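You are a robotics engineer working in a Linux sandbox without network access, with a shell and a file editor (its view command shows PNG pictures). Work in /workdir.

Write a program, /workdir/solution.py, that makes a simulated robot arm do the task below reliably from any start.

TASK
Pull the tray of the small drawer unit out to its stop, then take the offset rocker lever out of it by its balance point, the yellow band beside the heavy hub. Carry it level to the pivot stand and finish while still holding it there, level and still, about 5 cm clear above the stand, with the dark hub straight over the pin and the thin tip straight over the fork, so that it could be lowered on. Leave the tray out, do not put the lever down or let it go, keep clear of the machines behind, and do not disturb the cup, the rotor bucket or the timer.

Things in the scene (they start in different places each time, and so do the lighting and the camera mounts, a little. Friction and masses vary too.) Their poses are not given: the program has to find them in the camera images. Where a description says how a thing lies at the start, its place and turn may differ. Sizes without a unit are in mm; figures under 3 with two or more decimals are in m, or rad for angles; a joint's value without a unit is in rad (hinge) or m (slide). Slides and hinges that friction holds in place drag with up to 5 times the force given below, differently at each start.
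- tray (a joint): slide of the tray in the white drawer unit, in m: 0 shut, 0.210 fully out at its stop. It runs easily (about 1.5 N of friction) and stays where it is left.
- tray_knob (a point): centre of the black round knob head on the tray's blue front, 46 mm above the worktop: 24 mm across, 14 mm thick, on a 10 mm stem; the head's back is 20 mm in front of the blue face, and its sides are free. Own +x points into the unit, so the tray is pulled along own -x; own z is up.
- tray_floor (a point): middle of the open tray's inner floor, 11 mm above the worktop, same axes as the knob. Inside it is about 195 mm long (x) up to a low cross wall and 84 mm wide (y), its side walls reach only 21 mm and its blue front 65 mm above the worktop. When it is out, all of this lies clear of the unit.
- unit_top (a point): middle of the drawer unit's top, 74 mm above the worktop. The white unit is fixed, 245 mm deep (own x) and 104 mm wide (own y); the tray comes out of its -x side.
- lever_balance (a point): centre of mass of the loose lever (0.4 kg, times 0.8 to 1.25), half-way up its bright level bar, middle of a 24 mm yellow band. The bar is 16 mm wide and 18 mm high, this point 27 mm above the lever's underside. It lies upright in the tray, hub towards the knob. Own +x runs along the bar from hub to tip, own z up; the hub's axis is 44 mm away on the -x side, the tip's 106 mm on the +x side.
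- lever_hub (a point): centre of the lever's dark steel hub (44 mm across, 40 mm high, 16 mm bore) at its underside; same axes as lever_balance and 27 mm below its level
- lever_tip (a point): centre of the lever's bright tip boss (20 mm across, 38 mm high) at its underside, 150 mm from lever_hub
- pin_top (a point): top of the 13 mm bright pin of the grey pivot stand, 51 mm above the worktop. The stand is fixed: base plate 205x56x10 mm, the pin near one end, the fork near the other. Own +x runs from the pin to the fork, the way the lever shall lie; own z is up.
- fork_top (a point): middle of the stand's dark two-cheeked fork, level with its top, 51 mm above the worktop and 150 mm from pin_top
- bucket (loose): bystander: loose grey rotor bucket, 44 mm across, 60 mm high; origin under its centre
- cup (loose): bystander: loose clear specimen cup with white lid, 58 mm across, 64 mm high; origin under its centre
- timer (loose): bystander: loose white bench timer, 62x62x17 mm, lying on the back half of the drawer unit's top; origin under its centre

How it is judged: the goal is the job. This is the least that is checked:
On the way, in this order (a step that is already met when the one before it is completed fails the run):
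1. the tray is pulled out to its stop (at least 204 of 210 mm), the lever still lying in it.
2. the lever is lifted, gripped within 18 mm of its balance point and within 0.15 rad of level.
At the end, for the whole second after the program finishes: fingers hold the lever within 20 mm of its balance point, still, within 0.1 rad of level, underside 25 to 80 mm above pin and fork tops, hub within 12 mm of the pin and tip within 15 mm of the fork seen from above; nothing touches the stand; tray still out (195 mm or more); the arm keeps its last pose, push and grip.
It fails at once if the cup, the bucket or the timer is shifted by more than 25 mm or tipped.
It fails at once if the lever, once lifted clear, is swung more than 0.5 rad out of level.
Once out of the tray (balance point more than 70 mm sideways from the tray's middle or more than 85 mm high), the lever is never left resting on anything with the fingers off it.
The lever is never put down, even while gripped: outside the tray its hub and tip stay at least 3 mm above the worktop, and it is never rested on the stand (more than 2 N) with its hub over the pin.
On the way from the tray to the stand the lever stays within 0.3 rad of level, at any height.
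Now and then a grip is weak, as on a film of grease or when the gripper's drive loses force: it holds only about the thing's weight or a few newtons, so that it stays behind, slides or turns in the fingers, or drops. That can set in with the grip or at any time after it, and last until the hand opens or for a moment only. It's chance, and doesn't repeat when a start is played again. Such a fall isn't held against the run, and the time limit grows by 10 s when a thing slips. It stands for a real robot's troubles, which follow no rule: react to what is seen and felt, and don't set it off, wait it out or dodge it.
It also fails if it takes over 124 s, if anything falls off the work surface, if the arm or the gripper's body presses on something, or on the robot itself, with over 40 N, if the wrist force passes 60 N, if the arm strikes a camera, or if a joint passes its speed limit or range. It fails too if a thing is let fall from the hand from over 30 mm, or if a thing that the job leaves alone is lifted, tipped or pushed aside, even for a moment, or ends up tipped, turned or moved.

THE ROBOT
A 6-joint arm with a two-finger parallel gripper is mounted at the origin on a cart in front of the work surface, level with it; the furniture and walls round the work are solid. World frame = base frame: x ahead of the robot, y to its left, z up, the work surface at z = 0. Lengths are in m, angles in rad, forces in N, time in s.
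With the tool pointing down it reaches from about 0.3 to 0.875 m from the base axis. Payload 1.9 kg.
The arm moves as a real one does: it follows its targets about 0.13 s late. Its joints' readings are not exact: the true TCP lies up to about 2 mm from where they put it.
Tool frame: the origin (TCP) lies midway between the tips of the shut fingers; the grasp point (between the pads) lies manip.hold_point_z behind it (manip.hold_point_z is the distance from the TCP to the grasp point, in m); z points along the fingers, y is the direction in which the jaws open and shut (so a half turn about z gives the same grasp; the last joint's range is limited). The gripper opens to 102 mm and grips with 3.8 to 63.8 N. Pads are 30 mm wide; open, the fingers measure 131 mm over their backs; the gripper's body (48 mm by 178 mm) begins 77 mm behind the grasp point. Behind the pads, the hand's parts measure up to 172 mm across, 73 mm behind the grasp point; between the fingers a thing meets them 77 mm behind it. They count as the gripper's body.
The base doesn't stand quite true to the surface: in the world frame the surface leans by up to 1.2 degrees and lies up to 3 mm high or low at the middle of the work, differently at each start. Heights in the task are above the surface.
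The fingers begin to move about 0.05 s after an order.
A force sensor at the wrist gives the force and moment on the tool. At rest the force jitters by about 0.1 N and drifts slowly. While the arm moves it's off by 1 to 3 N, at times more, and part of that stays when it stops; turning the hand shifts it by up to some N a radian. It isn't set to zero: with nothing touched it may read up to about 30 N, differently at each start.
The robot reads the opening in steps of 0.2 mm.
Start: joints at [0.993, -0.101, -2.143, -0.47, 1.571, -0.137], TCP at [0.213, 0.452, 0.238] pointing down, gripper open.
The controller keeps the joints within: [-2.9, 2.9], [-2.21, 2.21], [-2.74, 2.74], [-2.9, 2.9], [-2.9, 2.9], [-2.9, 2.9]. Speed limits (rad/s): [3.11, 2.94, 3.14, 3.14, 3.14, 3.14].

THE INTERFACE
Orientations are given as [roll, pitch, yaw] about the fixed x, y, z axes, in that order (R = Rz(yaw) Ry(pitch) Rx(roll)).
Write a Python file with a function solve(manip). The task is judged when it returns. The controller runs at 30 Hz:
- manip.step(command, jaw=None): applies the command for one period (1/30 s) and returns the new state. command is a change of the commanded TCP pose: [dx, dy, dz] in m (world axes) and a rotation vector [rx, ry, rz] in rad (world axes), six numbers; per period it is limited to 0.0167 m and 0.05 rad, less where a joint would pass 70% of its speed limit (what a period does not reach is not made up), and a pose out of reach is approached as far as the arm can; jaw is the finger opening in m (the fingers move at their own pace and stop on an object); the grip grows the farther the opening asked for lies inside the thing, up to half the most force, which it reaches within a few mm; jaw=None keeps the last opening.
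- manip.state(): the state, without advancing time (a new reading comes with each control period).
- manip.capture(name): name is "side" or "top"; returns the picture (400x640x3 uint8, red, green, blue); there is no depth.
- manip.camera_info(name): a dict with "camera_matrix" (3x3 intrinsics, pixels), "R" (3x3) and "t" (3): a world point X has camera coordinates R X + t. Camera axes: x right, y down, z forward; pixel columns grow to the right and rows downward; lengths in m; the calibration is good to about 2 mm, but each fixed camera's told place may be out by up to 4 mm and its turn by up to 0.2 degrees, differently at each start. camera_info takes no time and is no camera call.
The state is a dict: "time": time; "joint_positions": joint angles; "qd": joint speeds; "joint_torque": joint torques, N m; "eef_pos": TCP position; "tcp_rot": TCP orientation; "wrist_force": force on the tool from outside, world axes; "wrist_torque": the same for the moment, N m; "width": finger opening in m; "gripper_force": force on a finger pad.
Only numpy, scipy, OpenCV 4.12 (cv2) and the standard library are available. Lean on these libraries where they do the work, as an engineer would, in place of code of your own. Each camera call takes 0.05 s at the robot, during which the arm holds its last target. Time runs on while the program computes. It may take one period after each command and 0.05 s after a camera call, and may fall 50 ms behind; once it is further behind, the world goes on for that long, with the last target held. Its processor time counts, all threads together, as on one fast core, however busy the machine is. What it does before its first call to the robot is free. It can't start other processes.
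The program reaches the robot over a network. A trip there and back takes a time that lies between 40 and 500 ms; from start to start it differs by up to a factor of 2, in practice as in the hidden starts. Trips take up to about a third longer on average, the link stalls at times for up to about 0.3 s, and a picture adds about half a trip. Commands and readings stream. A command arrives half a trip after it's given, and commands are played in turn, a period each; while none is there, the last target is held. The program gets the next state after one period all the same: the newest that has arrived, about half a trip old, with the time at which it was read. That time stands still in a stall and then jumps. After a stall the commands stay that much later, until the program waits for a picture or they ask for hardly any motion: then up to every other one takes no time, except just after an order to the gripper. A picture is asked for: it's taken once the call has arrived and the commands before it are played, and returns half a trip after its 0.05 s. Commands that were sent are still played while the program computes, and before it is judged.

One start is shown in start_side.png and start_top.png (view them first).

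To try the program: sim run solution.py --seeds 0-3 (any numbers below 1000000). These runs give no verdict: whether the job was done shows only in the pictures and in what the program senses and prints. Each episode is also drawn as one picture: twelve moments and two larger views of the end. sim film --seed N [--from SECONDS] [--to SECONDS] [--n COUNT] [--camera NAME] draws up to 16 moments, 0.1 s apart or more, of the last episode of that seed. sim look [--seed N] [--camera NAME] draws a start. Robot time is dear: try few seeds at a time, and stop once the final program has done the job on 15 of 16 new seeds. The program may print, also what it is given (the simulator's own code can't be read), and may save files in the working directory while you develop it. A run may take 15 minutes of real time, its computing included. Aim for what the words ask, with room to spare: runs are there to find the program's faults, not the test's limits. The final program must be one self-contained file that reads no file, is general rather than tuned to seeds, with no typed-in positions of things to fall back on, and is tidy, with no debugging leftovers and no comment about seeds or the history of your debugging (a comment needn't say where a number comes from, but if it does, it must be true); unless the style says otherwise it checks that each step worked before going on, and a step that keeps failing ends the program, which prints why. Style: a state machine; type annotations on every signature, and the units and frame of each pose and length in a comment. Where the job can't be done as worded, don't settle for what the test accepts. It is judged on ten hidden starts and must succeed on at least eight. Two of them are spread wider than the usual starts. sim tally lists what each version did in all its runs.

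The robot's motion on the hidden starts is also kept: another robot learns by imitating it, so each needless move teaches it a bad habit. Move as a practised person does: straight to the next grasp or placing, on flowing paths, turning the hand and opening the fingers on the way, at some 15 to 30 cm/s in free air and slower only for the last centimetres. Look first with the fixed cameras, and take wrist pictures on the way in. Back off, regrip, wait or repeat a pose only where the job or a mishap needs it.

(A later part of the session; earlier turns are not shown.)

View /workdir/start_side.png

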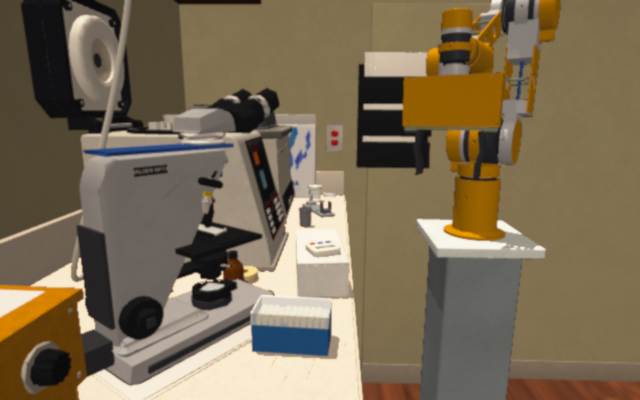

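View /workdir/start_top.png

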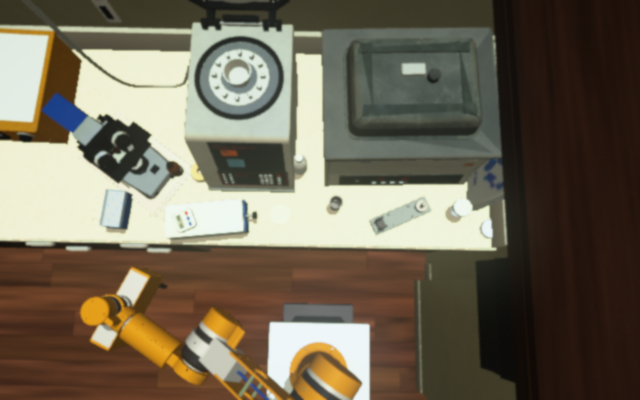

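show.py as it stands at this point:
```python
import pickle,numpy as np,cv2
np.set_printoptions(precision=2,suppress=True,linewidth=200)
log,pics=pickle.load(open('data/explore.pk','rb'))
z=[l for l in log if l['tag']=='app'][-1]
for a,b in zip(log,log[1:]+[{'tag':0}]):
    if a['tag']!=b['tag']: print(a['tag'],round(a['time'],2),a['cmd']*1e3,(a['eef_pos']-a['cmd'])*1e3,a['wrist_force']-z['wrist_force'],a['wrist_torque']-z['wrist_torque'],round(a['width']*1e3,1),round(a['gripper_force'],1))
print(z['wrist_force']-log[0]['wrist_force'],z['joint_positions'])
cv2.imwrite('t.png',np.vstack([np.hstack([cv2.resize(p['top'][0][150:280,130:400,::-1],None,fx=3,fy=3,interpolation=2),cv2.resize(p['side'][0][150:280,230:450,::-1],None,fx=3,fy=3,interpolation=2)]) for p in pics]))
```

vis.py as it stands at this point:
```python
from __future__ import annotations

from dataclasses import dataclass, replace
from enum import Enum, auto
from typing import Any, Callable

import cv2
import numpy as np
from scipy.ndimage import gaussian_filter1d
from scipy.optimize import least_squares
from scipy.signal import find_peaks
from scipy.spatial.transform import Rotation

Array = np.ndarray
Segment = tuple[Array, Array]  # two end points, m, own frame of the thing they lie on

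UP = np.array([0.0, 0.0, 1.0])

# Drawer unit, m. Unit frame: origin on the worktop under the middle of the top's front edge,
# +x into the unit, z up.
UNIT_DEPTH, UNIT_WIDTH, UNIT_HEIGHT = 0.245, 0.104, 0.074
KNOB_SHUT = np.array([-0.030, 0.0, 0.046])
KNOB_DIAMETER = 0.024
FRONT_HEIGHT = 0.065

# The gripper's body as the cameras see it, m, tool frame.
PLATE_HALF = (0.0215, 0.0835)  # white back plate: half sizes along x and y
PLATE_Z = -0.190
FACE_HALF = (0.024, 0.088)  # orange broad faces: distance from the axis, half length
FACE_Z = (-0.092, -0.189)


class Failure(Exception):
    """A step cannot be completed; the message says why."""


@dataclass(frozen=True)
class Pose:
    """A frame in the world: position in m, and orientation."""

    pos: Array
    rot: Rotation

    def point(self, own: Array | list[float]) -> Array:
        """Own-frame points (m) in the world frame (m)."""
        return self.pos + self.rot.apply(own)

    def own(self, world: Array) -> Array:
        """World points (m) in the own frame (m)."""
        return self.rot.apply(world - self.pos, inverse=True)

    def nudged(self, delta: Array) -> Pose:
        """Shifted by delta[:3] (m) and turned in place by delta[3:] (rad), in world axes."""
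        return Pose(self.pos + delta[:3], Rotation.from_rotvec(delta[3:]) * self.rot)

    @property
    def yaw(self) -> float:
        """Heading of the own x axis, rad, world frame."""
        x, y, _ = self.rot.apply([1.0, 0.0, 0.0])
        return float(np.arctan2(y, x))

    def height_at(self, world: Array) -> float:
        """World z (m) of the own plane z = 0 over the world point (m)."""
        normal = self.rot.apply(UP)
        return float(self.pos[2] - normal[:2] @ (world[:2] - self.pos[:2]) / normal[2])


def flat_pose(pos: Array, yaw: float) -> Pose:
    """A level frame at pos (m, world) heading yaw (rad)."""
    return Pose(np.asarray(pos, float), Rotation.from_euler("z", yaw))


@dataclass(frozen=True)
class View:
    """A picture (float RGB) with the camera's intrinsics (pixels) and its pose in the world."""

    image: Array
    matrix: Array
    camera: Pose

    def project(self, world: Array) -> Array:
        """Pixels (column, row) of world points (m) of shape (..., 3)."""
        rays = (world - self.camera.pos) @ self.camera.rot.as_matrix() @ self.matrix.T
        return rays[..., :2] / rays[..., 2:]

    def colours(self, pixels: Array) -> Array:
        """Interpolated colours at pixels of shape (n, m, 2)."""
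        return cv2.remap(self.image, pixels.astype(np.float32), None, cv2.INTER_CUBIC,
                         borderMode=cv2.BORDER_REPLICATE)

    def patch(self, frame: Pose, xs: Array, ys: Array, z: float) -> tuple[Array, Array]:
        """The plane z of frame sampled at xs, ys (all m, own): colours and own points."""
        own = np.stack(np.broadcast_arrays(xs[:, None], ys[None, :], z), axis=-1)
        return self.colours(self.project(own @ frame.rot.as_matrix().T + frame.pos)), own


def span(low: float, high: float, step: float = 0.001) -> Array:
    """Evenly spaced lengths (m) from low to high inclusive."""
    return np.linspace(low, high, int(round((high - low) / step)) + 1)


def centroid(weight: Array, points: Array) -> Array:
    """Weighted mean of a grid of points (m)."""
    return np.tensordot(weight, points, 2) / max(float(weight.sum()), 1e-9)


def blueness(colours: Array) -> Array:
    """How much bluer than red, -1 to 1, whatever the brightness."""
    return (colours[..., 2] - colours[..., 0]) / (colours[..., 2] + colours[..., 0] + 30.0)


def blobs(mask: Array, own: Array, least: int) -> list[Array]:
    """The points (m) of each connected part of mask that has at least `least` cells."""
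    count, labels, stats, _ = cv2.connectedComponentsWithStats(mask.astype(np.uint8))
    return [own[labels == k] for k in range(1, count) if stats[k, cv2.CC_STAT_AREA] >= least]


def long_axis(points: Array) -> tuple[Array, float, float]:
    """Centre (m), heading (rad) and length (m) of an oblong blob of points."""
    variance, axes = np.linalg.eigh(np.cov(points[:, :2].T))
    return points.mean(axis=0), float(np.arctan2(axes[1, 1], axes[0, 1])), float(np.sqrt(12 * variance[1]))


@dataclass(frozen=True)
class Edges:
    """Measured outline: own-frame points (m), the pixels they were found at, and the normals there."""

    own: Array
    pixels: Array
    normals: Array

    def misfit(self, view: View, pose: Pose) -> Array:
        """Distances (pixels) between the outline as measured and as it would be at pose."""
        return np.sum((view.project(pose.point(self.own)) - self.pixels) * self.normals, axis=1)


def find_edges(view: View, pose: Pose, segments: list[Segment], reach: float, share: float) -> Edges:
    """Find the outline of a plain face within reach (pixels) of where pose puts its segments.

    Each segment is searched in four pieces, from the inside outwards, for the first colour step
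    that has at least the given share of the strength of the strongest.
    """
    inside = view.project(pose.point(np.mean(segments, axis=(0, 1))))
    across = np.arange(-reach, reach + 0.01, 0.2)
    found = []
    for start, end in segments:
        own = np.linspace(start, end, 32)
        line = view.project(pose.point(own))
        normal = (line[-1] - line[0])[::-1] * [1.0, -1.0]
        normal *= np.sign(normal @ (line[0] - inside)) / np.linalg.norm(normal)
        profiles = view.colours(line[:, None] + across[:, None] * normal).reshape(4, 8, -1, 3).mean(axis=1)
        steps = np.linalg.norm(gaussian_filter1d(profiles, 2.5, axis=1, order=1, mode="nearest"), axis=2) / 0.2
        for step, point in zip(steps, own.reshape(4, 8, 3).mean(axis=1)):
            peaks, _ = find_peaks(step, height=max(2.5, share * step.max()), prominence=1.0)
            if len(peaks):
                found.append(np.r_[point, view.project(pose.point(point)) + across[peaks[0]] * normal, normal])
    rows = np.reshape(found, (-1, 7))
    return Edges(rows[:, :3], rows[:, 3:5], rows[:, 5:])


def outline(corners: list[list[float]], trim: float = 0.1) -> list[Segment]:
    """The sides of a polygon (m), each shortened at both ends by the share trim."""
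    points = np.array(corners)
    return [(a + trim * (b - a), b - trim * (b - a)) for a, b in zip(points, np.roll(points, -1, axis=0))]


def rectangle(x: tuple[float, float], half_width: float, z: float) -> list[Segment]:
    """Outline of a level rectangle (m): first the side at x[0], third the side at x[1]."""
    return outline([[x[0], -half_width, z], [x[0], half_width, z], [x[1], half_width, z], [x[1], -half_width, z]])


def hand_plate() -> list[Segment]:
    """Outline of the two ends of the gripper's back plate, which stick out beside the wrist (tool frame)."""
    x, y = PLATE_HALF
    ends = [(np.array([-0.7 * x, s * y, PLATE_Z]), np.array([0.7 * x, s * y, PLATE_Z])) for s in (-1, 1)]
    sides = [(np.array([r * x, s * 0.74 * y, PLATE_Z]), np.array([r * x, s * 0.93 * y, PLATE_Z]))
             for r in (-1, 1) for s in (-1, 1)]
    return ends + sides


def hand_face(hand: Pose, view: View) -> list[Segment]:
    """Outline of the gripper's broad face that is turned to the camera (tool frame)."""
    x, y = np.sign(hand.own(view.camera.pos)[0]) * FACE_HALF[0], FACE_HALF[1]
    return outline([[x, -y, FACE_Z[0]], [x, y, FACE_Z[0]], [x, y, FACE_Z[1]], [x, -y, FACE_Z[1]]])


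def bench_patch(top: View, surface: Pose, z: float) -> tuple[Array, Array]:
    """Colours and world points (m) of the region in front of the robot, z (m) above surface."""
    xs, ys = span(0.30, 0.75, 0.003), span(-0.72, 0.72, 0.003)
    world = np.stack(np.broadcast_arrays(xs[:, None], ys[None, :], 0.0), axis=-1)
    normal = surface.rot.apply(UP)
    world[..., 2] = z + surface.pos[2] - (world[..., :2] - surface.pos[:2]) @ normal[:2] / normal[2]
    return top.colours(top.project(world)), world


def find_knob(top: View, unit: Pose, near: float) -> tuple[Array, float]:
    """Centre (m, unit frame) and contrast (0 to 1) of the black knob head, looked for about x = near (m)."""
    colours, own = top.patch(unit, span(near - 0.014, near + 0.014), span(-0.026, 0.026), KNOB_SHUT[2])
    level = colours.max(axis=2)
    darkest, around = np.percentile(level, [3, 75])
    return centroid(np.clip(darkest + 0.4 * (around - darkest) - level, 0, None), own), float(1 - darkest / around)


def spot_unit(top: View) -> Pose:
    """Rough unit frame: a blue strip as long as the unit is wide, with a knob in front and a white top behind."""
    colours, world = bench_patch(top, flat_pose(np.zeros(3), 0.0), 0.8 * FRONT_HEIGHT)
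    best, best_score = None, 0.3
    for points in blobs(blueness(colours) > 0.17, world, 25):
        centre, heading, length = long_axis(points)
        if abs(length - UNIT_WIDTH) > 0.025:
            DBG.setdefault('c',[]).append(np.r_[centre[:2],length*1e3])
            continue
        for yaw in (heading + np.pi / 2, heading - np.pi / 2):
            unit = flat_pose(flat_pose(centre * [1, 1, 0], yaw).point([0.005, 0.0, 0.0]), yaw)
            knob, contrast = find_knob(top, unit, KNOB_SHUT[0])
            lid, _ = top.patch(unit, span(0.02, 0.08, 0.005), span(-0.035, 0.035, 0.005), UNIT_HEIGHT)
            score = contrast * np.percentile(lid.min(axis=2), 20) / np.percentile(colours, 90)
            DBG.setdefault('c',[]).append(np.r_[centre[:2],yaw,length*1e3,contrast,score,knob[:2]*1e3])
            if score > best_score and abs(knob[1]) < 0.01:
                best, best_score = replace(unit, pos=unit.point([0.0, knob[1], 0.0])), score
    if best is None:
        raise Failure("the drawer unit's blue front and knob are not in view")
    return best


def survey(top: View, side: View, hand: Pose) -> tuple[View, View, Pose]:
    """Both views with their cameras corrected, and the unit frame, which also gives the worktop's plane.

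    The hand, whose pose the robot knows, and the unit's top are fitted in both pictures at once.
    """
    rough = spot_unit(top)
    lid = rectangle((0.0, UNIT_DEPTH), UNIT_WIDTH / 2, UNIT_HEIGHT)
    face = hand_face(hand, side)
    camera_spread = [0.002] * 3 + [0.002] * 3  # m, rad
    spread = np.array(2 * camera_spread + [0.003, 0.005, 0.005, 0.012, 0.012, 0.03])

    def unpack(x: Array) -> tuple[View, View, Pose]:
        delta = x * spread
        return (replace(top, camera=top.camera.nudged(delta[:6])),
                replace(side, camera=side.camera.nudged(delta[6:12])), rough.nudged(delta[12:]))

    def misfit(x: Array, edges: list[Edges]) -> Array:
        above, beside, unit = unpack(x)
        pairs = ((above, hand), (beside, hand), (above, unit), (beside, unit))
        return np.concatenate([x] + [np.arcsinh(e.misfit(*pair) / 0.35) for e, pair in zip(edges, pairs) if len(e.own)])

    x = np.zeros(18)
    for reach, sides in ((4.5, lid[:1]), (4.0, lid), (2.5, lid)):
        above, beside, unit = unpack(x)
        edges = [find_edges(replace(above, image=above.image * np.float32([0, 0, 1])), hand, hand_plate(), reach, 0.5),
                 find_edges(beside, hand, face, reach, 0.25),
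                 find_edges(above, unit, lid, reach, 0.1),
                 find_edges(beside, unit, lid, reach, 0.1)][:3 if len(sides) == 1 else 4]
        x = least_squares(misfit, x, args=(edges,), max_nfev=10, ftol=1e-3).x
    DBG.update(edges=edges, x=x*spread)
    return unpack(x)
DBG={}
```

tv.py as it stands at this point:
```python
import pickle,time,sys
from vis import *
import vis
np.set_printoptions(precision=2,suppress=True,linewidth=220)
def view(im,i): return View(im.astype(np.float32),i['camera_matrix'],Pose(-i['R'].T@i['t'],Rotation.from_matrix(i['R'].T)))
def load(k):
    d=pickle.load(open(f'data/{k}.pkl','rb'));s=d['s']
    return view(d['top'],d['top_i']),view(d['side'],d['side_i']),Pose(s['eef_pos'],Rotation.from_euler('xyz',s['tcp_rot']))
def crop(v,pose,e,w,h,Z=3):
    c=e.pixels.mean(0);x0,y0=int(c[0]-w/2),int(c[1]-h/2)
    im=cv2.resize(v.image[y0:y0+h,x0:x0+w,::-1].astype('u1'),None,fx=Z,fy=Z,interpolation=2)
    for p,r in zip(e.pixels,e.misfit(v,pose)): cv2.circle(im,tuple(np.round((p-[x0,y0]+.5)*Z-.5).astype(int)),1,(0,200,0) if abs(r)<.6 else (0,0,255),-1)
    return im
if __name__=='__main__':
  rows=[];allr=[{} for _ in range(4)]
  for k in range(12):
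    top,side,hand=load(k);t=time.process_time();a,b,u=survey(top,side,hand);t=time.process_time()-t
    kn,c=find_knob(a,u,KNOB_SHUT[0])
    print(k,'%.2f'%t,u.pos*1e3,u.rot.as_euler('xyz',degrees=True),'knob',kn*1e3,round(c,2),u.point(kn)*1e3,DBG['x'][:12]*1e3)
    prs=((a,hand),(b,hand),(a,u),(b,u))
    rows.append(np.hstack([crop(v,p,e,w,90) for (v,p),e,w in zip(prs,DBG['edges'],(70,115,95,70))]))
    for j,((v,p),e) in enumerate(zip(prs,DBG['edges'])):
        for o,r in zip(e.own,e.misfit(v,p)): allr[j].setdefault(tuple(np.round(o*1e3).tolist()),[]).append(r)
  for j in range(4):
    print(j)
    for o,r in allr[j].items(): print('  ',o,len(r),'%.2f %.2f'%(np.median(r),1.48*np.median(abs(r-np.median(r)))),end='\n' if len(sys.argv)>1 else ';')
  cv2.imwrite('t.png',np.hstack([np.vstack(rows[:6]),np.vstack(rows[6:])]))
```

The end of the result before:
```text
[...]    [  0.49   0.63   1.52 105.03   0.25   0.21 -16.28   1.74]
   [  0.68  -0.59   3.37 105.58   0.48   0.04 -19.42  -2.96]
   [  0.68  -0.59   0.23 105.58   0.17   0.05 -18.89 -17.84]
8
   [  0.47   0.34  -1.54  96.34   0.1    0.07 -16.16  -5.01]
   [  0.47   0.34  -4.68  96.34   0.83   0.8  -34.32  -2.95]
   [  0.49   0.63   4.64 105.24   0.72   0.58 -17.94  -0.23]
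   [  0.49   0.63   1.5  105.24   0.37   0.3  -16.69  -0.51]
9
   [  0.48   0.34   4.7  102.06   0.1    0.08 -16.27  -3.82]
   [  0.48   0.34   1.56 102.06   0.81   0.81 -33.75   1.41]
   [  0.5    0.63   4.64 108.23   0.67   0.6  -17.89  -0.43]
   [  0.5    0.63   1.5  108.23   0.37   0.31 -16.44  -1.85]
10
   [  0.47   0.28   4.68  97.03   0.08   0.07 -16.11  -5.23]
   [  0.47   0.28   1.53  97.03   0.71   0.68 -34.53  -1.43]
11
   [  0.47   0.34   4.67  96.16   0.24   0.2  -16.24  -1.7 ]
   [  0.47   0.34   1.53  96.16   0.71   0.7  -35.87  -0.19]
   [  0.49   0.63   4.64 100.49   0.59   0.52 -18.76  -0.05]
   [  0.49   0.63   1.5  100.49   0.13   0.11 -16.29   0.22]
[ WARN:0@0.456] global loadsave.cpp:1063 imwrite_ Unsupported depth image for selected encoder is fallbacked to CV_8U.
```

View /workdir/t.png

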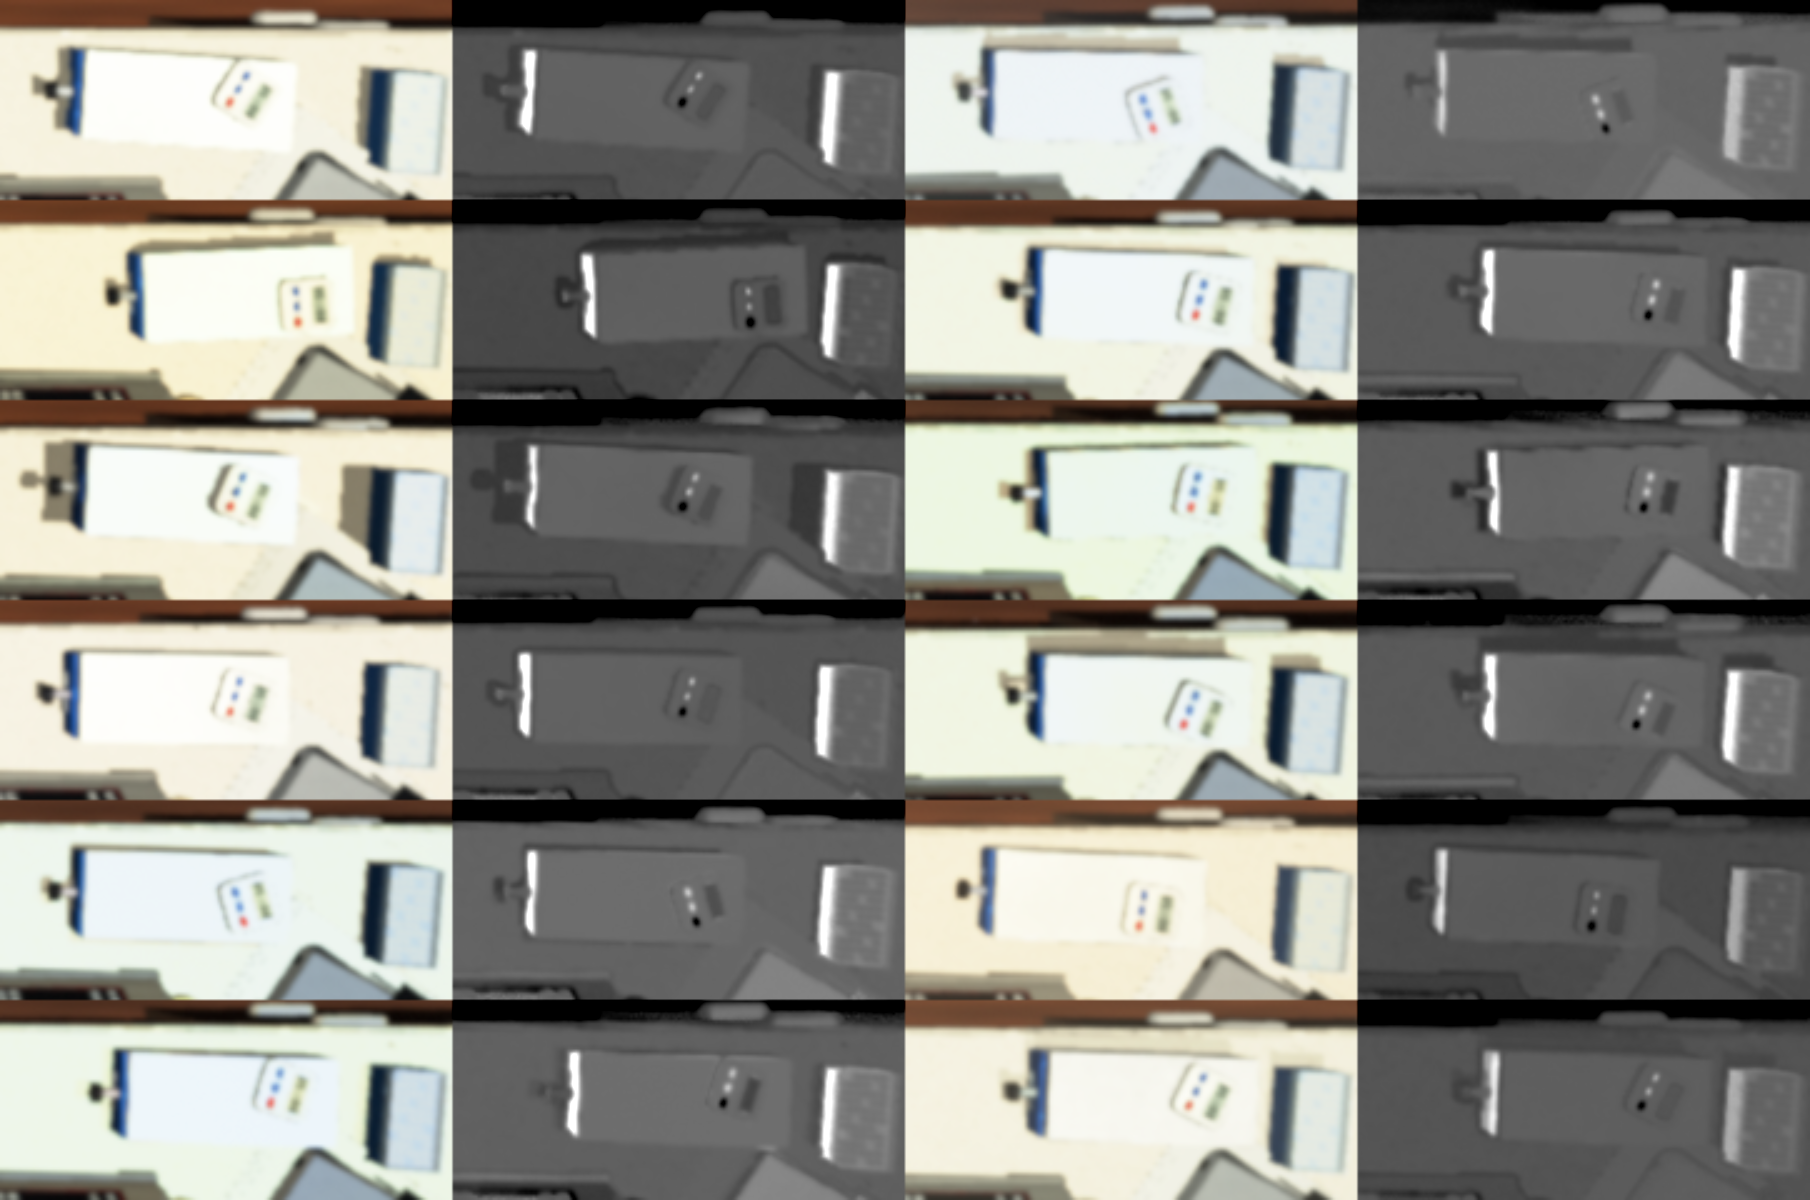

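```bash
cd /workdir; cat > t3.py <<'E'
from tv import *
ims=[];acc=[]
for k in range(12):
    top,side,hand=load(k)
    c,w=bench_patch(top,flat_pose(np.zeros(3),0),.008)
    m=(c.mean(2)<215)&(w[...,0]>.405)&(w[...,0]<.585)&(w[...,1]<-.04)&(w[...,1]>-.43)
    b=max(blobs(m,w,100),key=len);ce,h,L=long_axis(b)
    if np.sin(h)<0:h+=np.pi
    p=flat_pose(ce*[1,1,0],h)
    im,_=top.patch(p,span(-.13,.13,.0005),span(-.05,.05,.0005),.01)
    ims.append(im.transpose(1,0,2)[...,::-1]);print(k,ce,h,L)
log,pics=pickle.load(open('data/explore.pk','rb'))
v=view(*pics[3]['top']);u=flat_pose([.4625,.2767,0],np.radians(86.5))
for z in (.047,.065,.011):
    im,_=v.patch(u,span(-.25,.01,.0005),span(-.05,.05,.0005),z);ims.append(im.transpose(1,0,2)[...,::-1])
o=np.clip(np.hstack([np.vstack(ims[i*5:i*5+5]) for i in range(3)]),0,255).astype('u1')
for j in range(3):
    for x in range(0,521,20): o[0::201,j*521+x]=(0,0,255);o[1::201,j*521+x]=(0,0,255);o[2::201,j*521+x]=(0,0,255);o[100::201,j*521+x]=(0,0,255)
cv2.imwrite('t.png',o)
E
python3 t3.py
```

View /workdir/t.png

```text
0 [ 0.5  -0.19  0.01] 1.8043275780935784 0.2047233492346031
1 [ 0.49 -0.26  0.01] 1.021772605102156 0.20703517322851683
2 [ 0.52 -0.3   0.01] 1.857211929037312 0.20753864684752374
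3 [ 0.52 -0.27  0.01] 1.5956553098060025 0.2046782399753464
4 [ 0.5  -0.19  0.01] 1.5274176259612848 0.1908728081121952
5 [ 0.44 -0.28  0.01] 1.476192492210049 0.19097190939357295
6 [ 0.45 -0.23  0.01] 1.5286167743493029 0.1875736471943495
7 [ 0.51 -0.26  0.01] 1.900688433282368 0.20474080103684014
8 [ 0.5  -0.23  0.01] 1.4973404469353084 0.19899276544679073
9 [ 0.49 -0.22  0.01] 1.442242243971706 0.2058756092980579
10 [ 0.51 -0.23  0.01] 1.1727320800532794 0.20359766481726596
11 [ 0.48 -0.24  0.01] 1.719653073712892 0.19456527378687782
```

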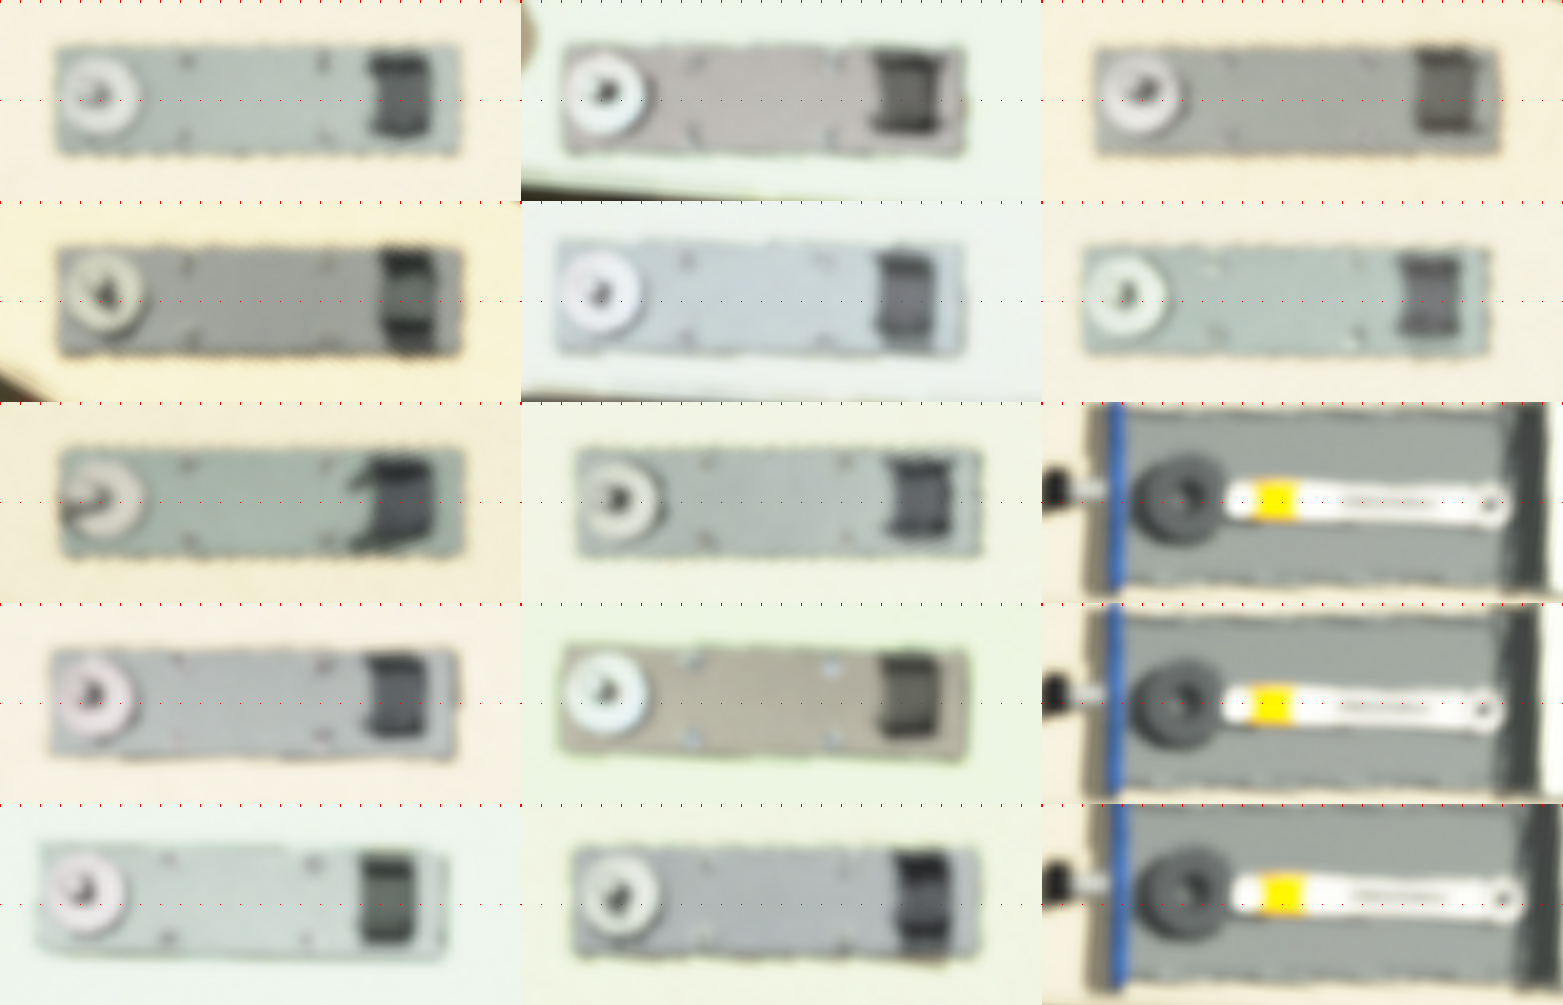

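```bash
cd /workdir; cat > t4.py <<'E'
from tv import *
top,side,hand=load(2)
a=cv2.resize(side.image[100:290,200:370,::-1].astype('u1'),None,fx=5,fy=5,interpolation=2)
b=cv2.resize(top.image[100:220,170:530,::-1].astype('u1'),None,fx=4,fy=4,interpolation=2)
def dot(p,c):
    q=(side.project(np.array(p))-[200,100]+.5)*5-.5;cv2.circle(a,tuple(q.round().astype(int)),2,c,-1)
    q=(top.project(np.array(p))-[170,100]+.5)*4-.5;cv2.circle(b,tuple(q.round().astype(int)),2,c,-1)
for x,c in((.58,(0,255,0)),(.60,(255,0,255)),(.62,(255,255,0)),(.64,(0,255,255))):
    for z in (0,.05,.1,.15,.2,.25,.3):
        dot([x,-.005,z],c);dot([x,.39,z],c);dot([x,-.48,z],c)
o=np.zeros((950+480,1440,3),'u1');o[:950,:850]=a;o[950:]=b
cv2.imwrite('t.png',o)
E
python3 t4.py
```

View /workdir/t.png

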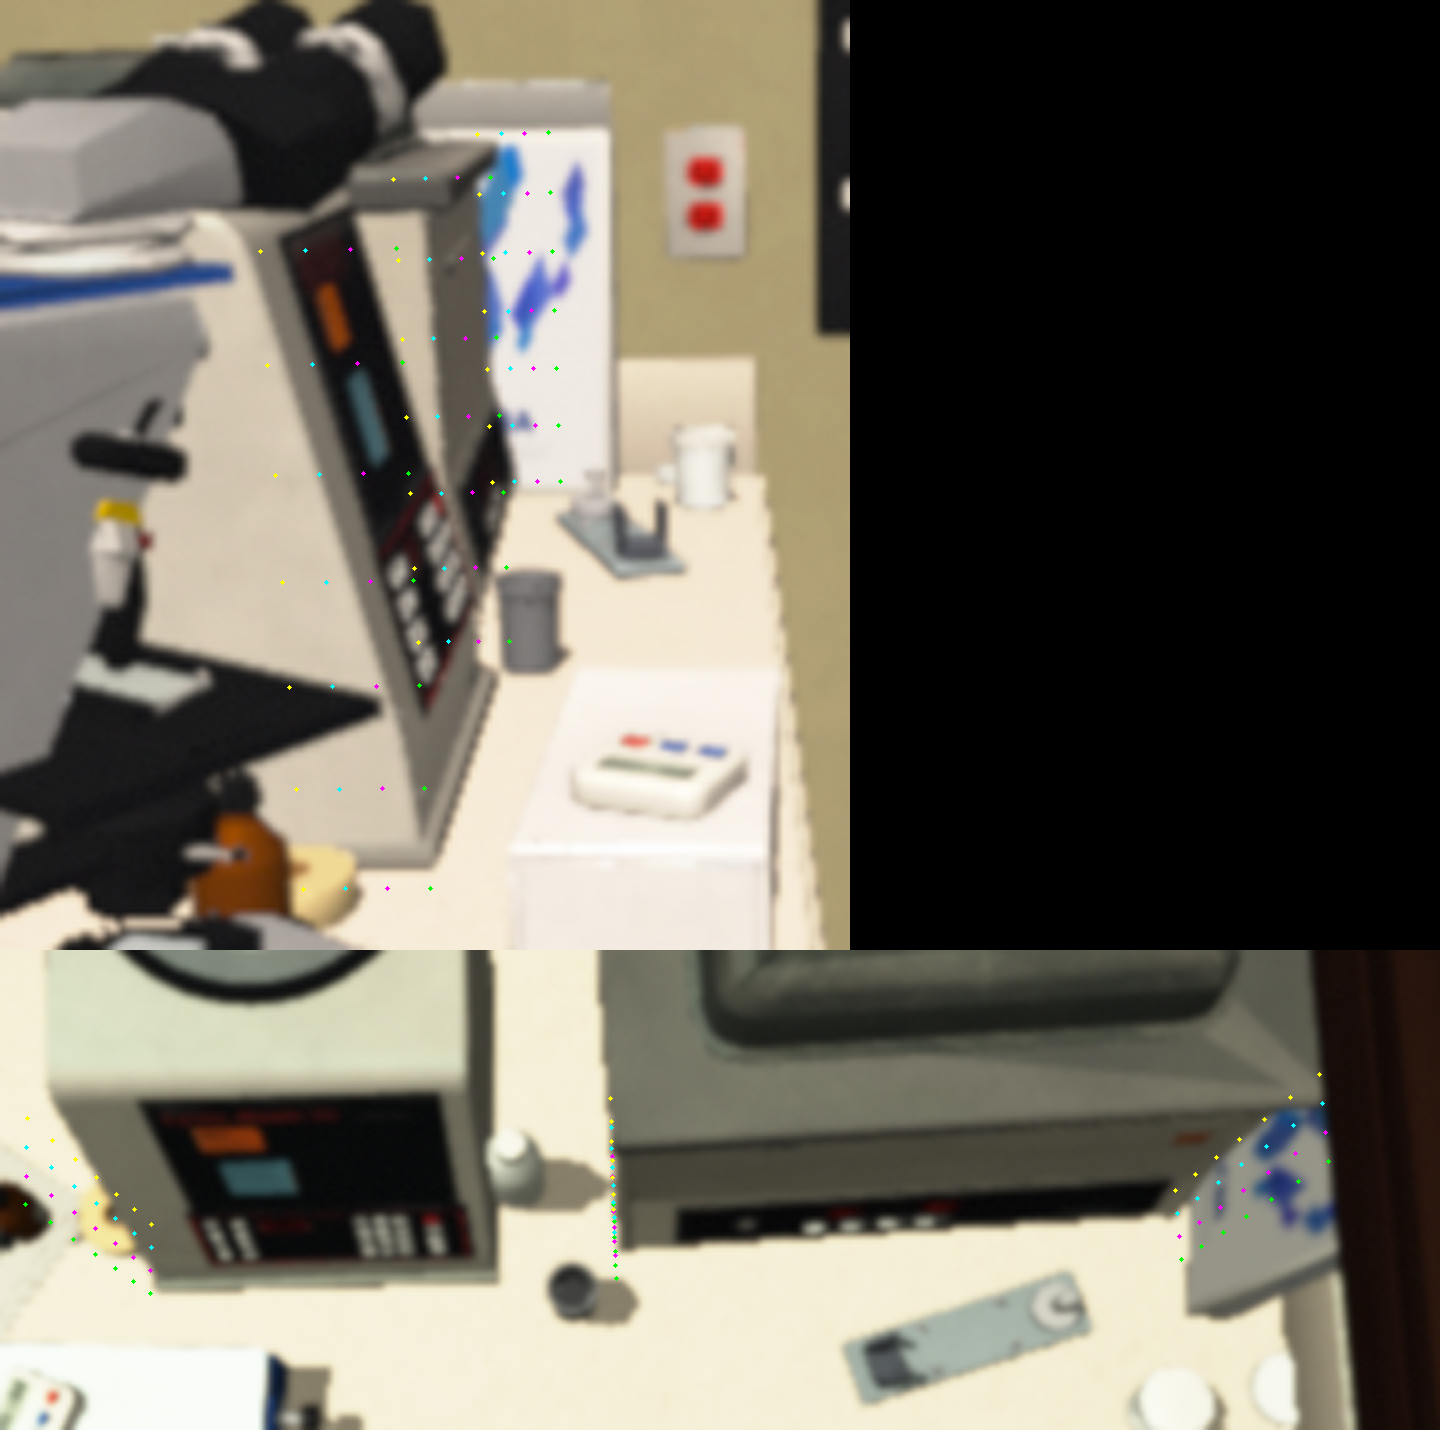

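```bash
cd /workdir; python3 - <<'E'
s=open('vis.py').read()
a=s.index("def blueness"); b=s.index("@dataclass(frozen=True)\nclass Edges")
s=s[:a]+s[b:]
a=s.index("def bench_patch"); b=s.index("def survey")
s=s[:a]+'''@dataclass(frozen=True)
class Pattern:
    """How a thing looks from above: probe points (m, own frame) and their typical RGB colours."""

    points: Array
    colours: Array

    @staticmethod
    def of(*parts: tuple[Array, tuple[int, int, int]]) -> Pattern:
        """Join (points, colour) parts."""
        return Pattern(np.vstack([points for points, _ in parts]),
                       np.vstack([np.tile(colour, (len(points), 1)) for points, colour in parts]).astype(np.float32))

    def best(self, view: View, origins: Array, yaws: Array) -> tuple[Pose, float]:
        """The level pose, among origins (m, world) and yaws (rad), that correlates best, and the correlation."""
        turned = self.points @ Rotation.from_euler("z", yaws[:, None]).as_matrix().transpose(0, 2, 1)
        pixels = view.project(origins[:, None, None] + turned).reshape(-1, len(self.points), 2)
        seen = view.colours(pixels, cv2.INTER_LINEAR).reshape(len(pixels), -1)
        scores = cv2.matchTemplate(seen, self.colours.reshape(1, -1), cv2.TM_CCOEFF_NORMED)
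        i, j = divmod(int(scores.argmax()), len(yaws))
        return flat_pose(origins[i], yaws[j]), float(scores.max())

    def search(self, view: View, origins: Array) -> tuple[Pose, float]:
        """The best pose near any of origins (m, world) at any heading, and its correlation."""
        pose, score = self.best(view, origins, np.linspace(-np.pi, np.pi, 60, endpoint=False))
        for step in (0.002, 0.001, 0.0005):
            shifts = grid((-2 * step, 2 * step), (-2 * step, 2 * step), 0.0, (5, 5))
            pose, score = self.best(view, pose.pos + shifts, pose.yaw + 12 * step * np.arange(-2, 3))
        return pose, score


def grid(x: tuple[float, float], y: tuple[float, float], z: float, counts: tuple[int, int]) -> Array:
    """Points (m) that fill a level rectangle."""
    return np.array([[a, b, z] for a in np.linspace(*x, counts[0]) for b in np.linspace(*y, counts[1])])


def flanks(x: tuple[float, float], y: float, z: float, count: int) -> Array:
    """Points (m) on two lines at +y and -y."""
    return grid(x, (-y, y), z, (count, 2))


def ring(x: float, radius: float, z: float, count: int) -> Array:
    """Points (m) on a level circle about (x, 0)."""
    angles = np.linspace(0, 2 * np.pi, count, endpoint=False)
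    return np.column_stack([x + radius * np.cos(angles), radius * np.sin(angles), np.full(count, z)])


WHITE, WORKTOP, GREY, DARK = (250, 250, 250), (235, 235, 220), (170, 175, 172), (80, 82, 84)
BLACK, BLUE, YELLOW = (35, 35, 35), (30, 60, 110), (250, 235, 20)

# Origin on the worktop under the knob head.
KNOB_PATTERN = Pattern.of(
    (grid((-0.003, 0.003), (-0.007, 0.007), 0.046, (3, 5)), BLACK),
    (flanks((-0.008, 0.004), 0.024, 0.046, 4), WORKTOP),
    (grid((-0.018, -0.018), (-0.02, 0.02), 0.046, (1, 5)), WORKTOP),
    (grid((0.027, 0.027), (-0.042, -0.014), 0.055, (1, 8)), BLUE),
    (grid((0.027, 0.027), (0.014, 0.042), 0.055, (1, 8)), BLUE),
    (grid((0.046, 0.11), (-0.04, 0.04), UNIT_HEIGHT, (4, 6)), WHITE))

# Origin on the worktop under the fork.
STAND_PATTERN = Pattern.of(
    (grid((-0.007, 0.007), (-0.014, 0.014), 0.03, (2, 4)), DARK),
    (grid((-0.115, -0.03), (-0.02, 0.02), PLATE_HEIGHT, (8, 3)), GREY),
    (ring(-PIN_TO_FORK, 0.014, 0.02, 8), (220, 220, 215)),
    (flanks((-0.17, 0.025), 0.04, PLATE_HEIGHT, 12), WORKTOP),
    (grid((-0.188, 0.043), (-0.02, 0.02), PLATE_HEIGHT, (2, 4)), WORKTOP))

# Origin at the balance point.
LEVER_PATTERN = Pattern.of(
    (grid((-0.008, 0.008), (-0.004, 0.004), 0.009, (4, 3)), YELLOW),
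    (grid((0.018, 0.1), (-0.004, 0.004), 0.009, (10, 2)), WHITE),
    (flanks((0.0, 0.1), 0.015, 0.009, 10), GREY),
    (ring(-HUB_OFFSET, 0.015, 0.013, 16), DARK))


def bench_patch(top: View, surface: Pose, z: float) -> tuple[Array, Array]:
    """Colours at z (m) above surface over the area in reach, and the points (m, world) of surface under them."""
    xs, ys = span(0.30, 0.75, 0.003), span(-0.72, 0.72, 0.003)
    world = np.stack(np.broadcast_arrays(xs[:, None], ys[None, :], 0.0), axis=-1)
    world[..., 2] = surface.height_at(world)
    return top.colours(top.project(world + z * UP)), world


def spots(strength: Array, world: Array, count: int) -> Array:
    """Points (m) of the strongest local maxima of a map."""
    peaks = strength == maximum_filter(strength, 5)
    return world[peaks][np.argsort(-strength[peaks])[:count]]


def dark_spots(top: View, surface: Pose, z: float, size: float) -> Array:
    """Points (m, world) of surface under dark things about size (m) across, z (m) above it, in bright surroundings."""
    colours, world = bench_patch(top, surface, z)
    level = cv2.GaussianBlur(colours.max(axis=2), (0, 0), size / 0.012)
    disc = cv2.getStructuringElement(cv2.MORPH_ELLIPSE, (2 * int(size / 0.003) + 1,) * 2)
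    return spots(cv2.morphologyEx(level, cv2.MORPH_BLACKHAT, disc), world, 40)


def spot_unit(top: View) -> Pose:
    """Rough unit frame, from the knob, the blue front and the white top behind it."""
    floor = flat_pose(np.zeros(3), 0.0)
    knob, score = KNOB_PATTERN.search(top, dark_spots(top, floor, KNOB_SHUT[2], KNOB_DIAMETER))
    DBG['us']=score
    if score < 0.7:
        raise Failure("the drawer unit's knob and blue front are not in view")
    return replace(knob, pos=knob.point([-KNOB_SHUT[0] + 0.002, 0.0, 0.0]))


def find_stand(top: View, surface: Pose) -> Pose:
    """Stand frame: origin on the worktop under the pin, +x to the fork, z normal to surface."""
    fork, score = STAND_PATTERN.search(top, dark_spots(top, surface, 0.03, 0.04))
    DBG['ss']=score
    if score < 0.6:
        raise Failure("the pivot stand is not in view")
    plate = rectangle(PLATE_ENDS, PLATE_WIDTH / 2, PLATE_HEIGHT)

    def place(x: Array) -> Pose:
        return lying_on(surface, x[:2], x[2], 0.0)

    x = np.r_[fork.point([-PIN_TO_FORK, 0.0, 0.0])[:2], fork.yaw]
    DBG['s0']=x
    for reach in (3.0, 2.0):
        edges = find_edges(top, place(x), plate, reach, 0.6)
        x = least_squares(lambda p: edges.misfit(top, place(p)), x, loss="soft_l1", f_scale=0.3, x_scale="jac").x
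    DBG['se']=edges
    return place(x)


def lying_on(surface: Pose, xy: Array, yaw: float, height: float) -> Pose:
    """A frame height (m) above surface and parallel to it, at xy (m, world), heading yaw (rad, world)."""
    return Pose(np.r_[xy[:2], surface.height_at(xy) + height], surface.rot * Rotation.from_euler("z", yaw - surface.yaw))


def tray_opening(top: View, unit: Pose) -> float:
    """How far the tray is out (m), from the upper edge of its blue front."""
    colours, own = top.patch(unit, span(-TRAY_TRAVEL - 0.02, 0.008, 0.0005), span(-0.04, 0.04, 0.004), FRONT_HEIGHT)
    blue = np.median(colours[..., 2] - colours[..., 0], axis=1)
    DBG['blue']=blue.max()
    if blue.max() < 25:
        raise Failure("the tray's blue front is not in view")
    weight = np.clip(blue - 0.6 * blue.max(), 0, None)
    return float(FRONT_SHUT - weight @ own[:, 0, 0] / weight.sum())


def yellowness(colours: Array) -> Array:
    """Large on the lever's band, small on white, grey and the orange robot."""
    red, green, blue = np.moveaxis(colours, -1, 0)
    return np.minimum(red, green) - blue - 1.5 * np.abs(red - green)


def find_lever(top: View, surface: Pose, height: float) -> Pose | None:
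    """Frame at the balance point of a lever that lies upright with that point height (m) above surface."""
    colours, world = bench_patch(top, surface, height + BAR_HEIGHT / 2)
    lever, score = LEVER_PATTERN.search(top, spots(cv2.blur(yellowness(colours), (3, 3)), world, 8) + height * UP)
    DBG['ls']=score;DBG['l0']=lever.pos
    if score < 0.6:
        return None
    colours, own = top.patch(lever, span(-0.02, 0.02), span(-0.016, 0.016), 0.4 * BAR_HEIGHT)
    yellow = colours[..., :2].min(axis=2) - colours[..., 2]
    band = centroid(np.clip(yellow - 0.4 * yellow.max(), 0, None), own)
    return lying_on(surface, lever.point(band), lever.yaw, height)


def free_depth(top: View, stand: Pose) -> float:
    """World x (m) at which the bare worktop ends behind the lever's place over the stand."""
    origin = flat_pose(stand.point([HUB_OFFSET, 0.0, 0.0]), 0.0)
    colours, own = top.patch(origin, span(0.045, 0.2), span(-0.04, 0.04, 0.01), 0.0)
    level = np.median(colours.max(axis=2), axis=1)
    return float(origin.pos[0] + own[np.flatnonzero(level > 0.75 * level.max())[-1], 0, 0])


'''+s[b:]
s=s.replace('''    def colours(self, pixels: Array) -> Array:''','''    def colours(self, pixels: Array, method: int = cv2.INTER_CUBIC) -> Array:''').replace("None, cv2.INTER_CUBIC,","None, method,")
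s=s.replace("import gaussian_filter1d","import gaussian_filter1d, maximum_filter")
s=s.replace('''def height_at(self, world: Array) -> float:''','''def height_at(self, world: Array) -> Array:''').replace("return float(self.pos[2] - normal[:2] @ (world[:2] - self.pos[:2]) / normal[2])","return self.pos[2] - (world[..., :2] - self.pos[:2]) @ normal[:2] / normal[2]")
s=s.replace("FRONT_HEIGHT = 0.065\n","""FRONT_HEIGHT = 0.065
FRONT_SHUT = -0.002
TRAY_TRAVEL = 0.210
PIN_TO_FORK = 0.150
PLATE_ENDS, PLATE_WIDTH, PLATE_HEIGHT = (-0.025, 0.180), 0.056, 0.010
HUB_OFFSET = 0.044
BAR_HEIGHT = 0.018
""")
s=s.replace("PLATE_HALF","BACK_HALF").replace("PLATE_Z","BACK_Z")
open('vis.py','w').write(s)
t=open('tv.py').read()
t=t.replace("    kn,c=find_knob(a,u,KNOB_SHUT[0])\n","    t2=time.process_time();st=find_stand(a,u);t2=time.process_time()-t2;op=tray_opening(a,u)\n    kp,_=KNOB_PATTERN.search(a,u.point([[-.032,0,0]]))\n")
t=t.replace("'knob',kn*1e3,round(c,2),u.point(kn)*1e3,DBG['x'][:12]*1e3)","'knob',u.own(kp.pos)[:2]*1e3,'op %.1f blue %.0f us %.2f'%(op*1e3,DBG['blue'],DBG['us']),DBG['x'][[0,1,2,6,7,8]]*1e3)\n    print('      stand %.2f'%t2,st.pos*1e3,'%.3f %.2f'%(st.yaw,DBG['ss']),(DBG['s0']-np.r_[st.pos[:2],st.yaw])*1e3,'rms %.2f'%DBG['se'].misfit(a,st).std(),len(DBG['se'].own),'free %.3f'%free_depth(a,st))")
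open('tv.py','w').write(t)
E
cat > dims.py <<'E'
from tv import *
import vis
data=[]
for k in range(12):
    top,side,hand=load(k);a,b,u=survey(top,side,hand);data.append((top,side,u,[(hand,DBG['edges'][0],DBG['edges'][1])],DBG['edges'][2:]))
    if k==0:
        log,pics=pickle.load(open('data/explore.pk','rb'))
        for p in pics[:3]:
            h=Pose(p['s']['eef_pos'],Rotation.from_euler('xyz',p['s']['tcp_rot']))
            A=replace(a,image=p['top'][0]*np.float32([0,0,1]));B=replace(b,image=p['side'][0].astype('f'))
            f=hand_face(h,B)
            e=(find_edges(A,h,hand_plate()[:1],3,.5),find_edges(B,h,f,3,.25))
            print(e[0].misfit(a,h),e[1].misfit(b,h))
d0=np.r_[vis.BACK_HALF,vis.BACK_Z,vis.FACE_HALF,vis.FACE_Z]
def res(x):
    d=d0+x[:7]*1e-3;out=[[x[3]/.3]]
    for k,(top,side,u,hs,eu) in enumerate(data):
        y=x[7+18*k:25+18*k];a=replace(top,camera=top.camera.nudged(y[:6]*.002));b=replace(side,camera=side.camera.nudged(y[6:12]*.002));U=u.nudged(y[12:]*.005)
        out.append(y[:12]);out.append(U.rot.as_euler('xyz')[:2]/.012)
        for h,e0,e1 in hs:
            o=e0.own*[d[0]/d0[0],d[1]/d0[1],d[2]/d0[2]];out.append(np.arcsinh(replace(e0,own=o).misfit(a,h)/.35))
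            o=e1.own*[d[3]/d0[3],d[4]/d0[4],1];o[:,2]=d[5]+(o[:,2]-d0[5])/(d0[6]-d0[5])*(d[6]-d[5]);out.append(np.arcsinh(replace(e1,own=o).misfit(b,h)/.35))
        out+=[np.arcsinh(eu[0].misfit(a,U)/.35),np.arcsinh(eu[1].misfit(b,U)/.35)]
    return np.concatenate(out)
r=least_squares(res,np.zeros(7+18*12),max_nfev=12)
print((d0*1e3+r.x[:7]));print(r.x[7:].reshape(12,18)[:,:12].mean(0)*2,r.x[7:].reshape(12,18)[:,:12].std(0)*2)
E
export OMP_NUM_THREADS=1; python3 dims.py
```

```text
[0.  0.2 0.2] [-0.2 -0.4 -0.4 -0.4 -1.4 -1.6 -1.  -0.6  1.   1.2  1.4  1.4  0.2  0.4  0.4  0.6]
[] [-0.2 -0.2 -0.2 -0.2 -0.4 -0.6 -0.8 -1.   1.6  1.4  1.4  1.   0.4  0.8  0.6  0.6]
[] [-0.4 -0.4 -0.4 -0.6 -0.8 -0.6 -0.8 -1.   1.4  1.2  1.4  1.4  0.  -0.4 -0.2 -0.4]
[  23.14   84.9  -184.65   23.87   89.98  -97.09 -191.34]
[-0.36 -1.35 -0.5  -2.   -0.05 -0.37  0.37  0.25  0.5  -0.36  0.02  0.22] [1.2  0.87 0.89 0.68 1.07 0.98 0.95 0.85 1.81 1.51 1.14 0.81]
```

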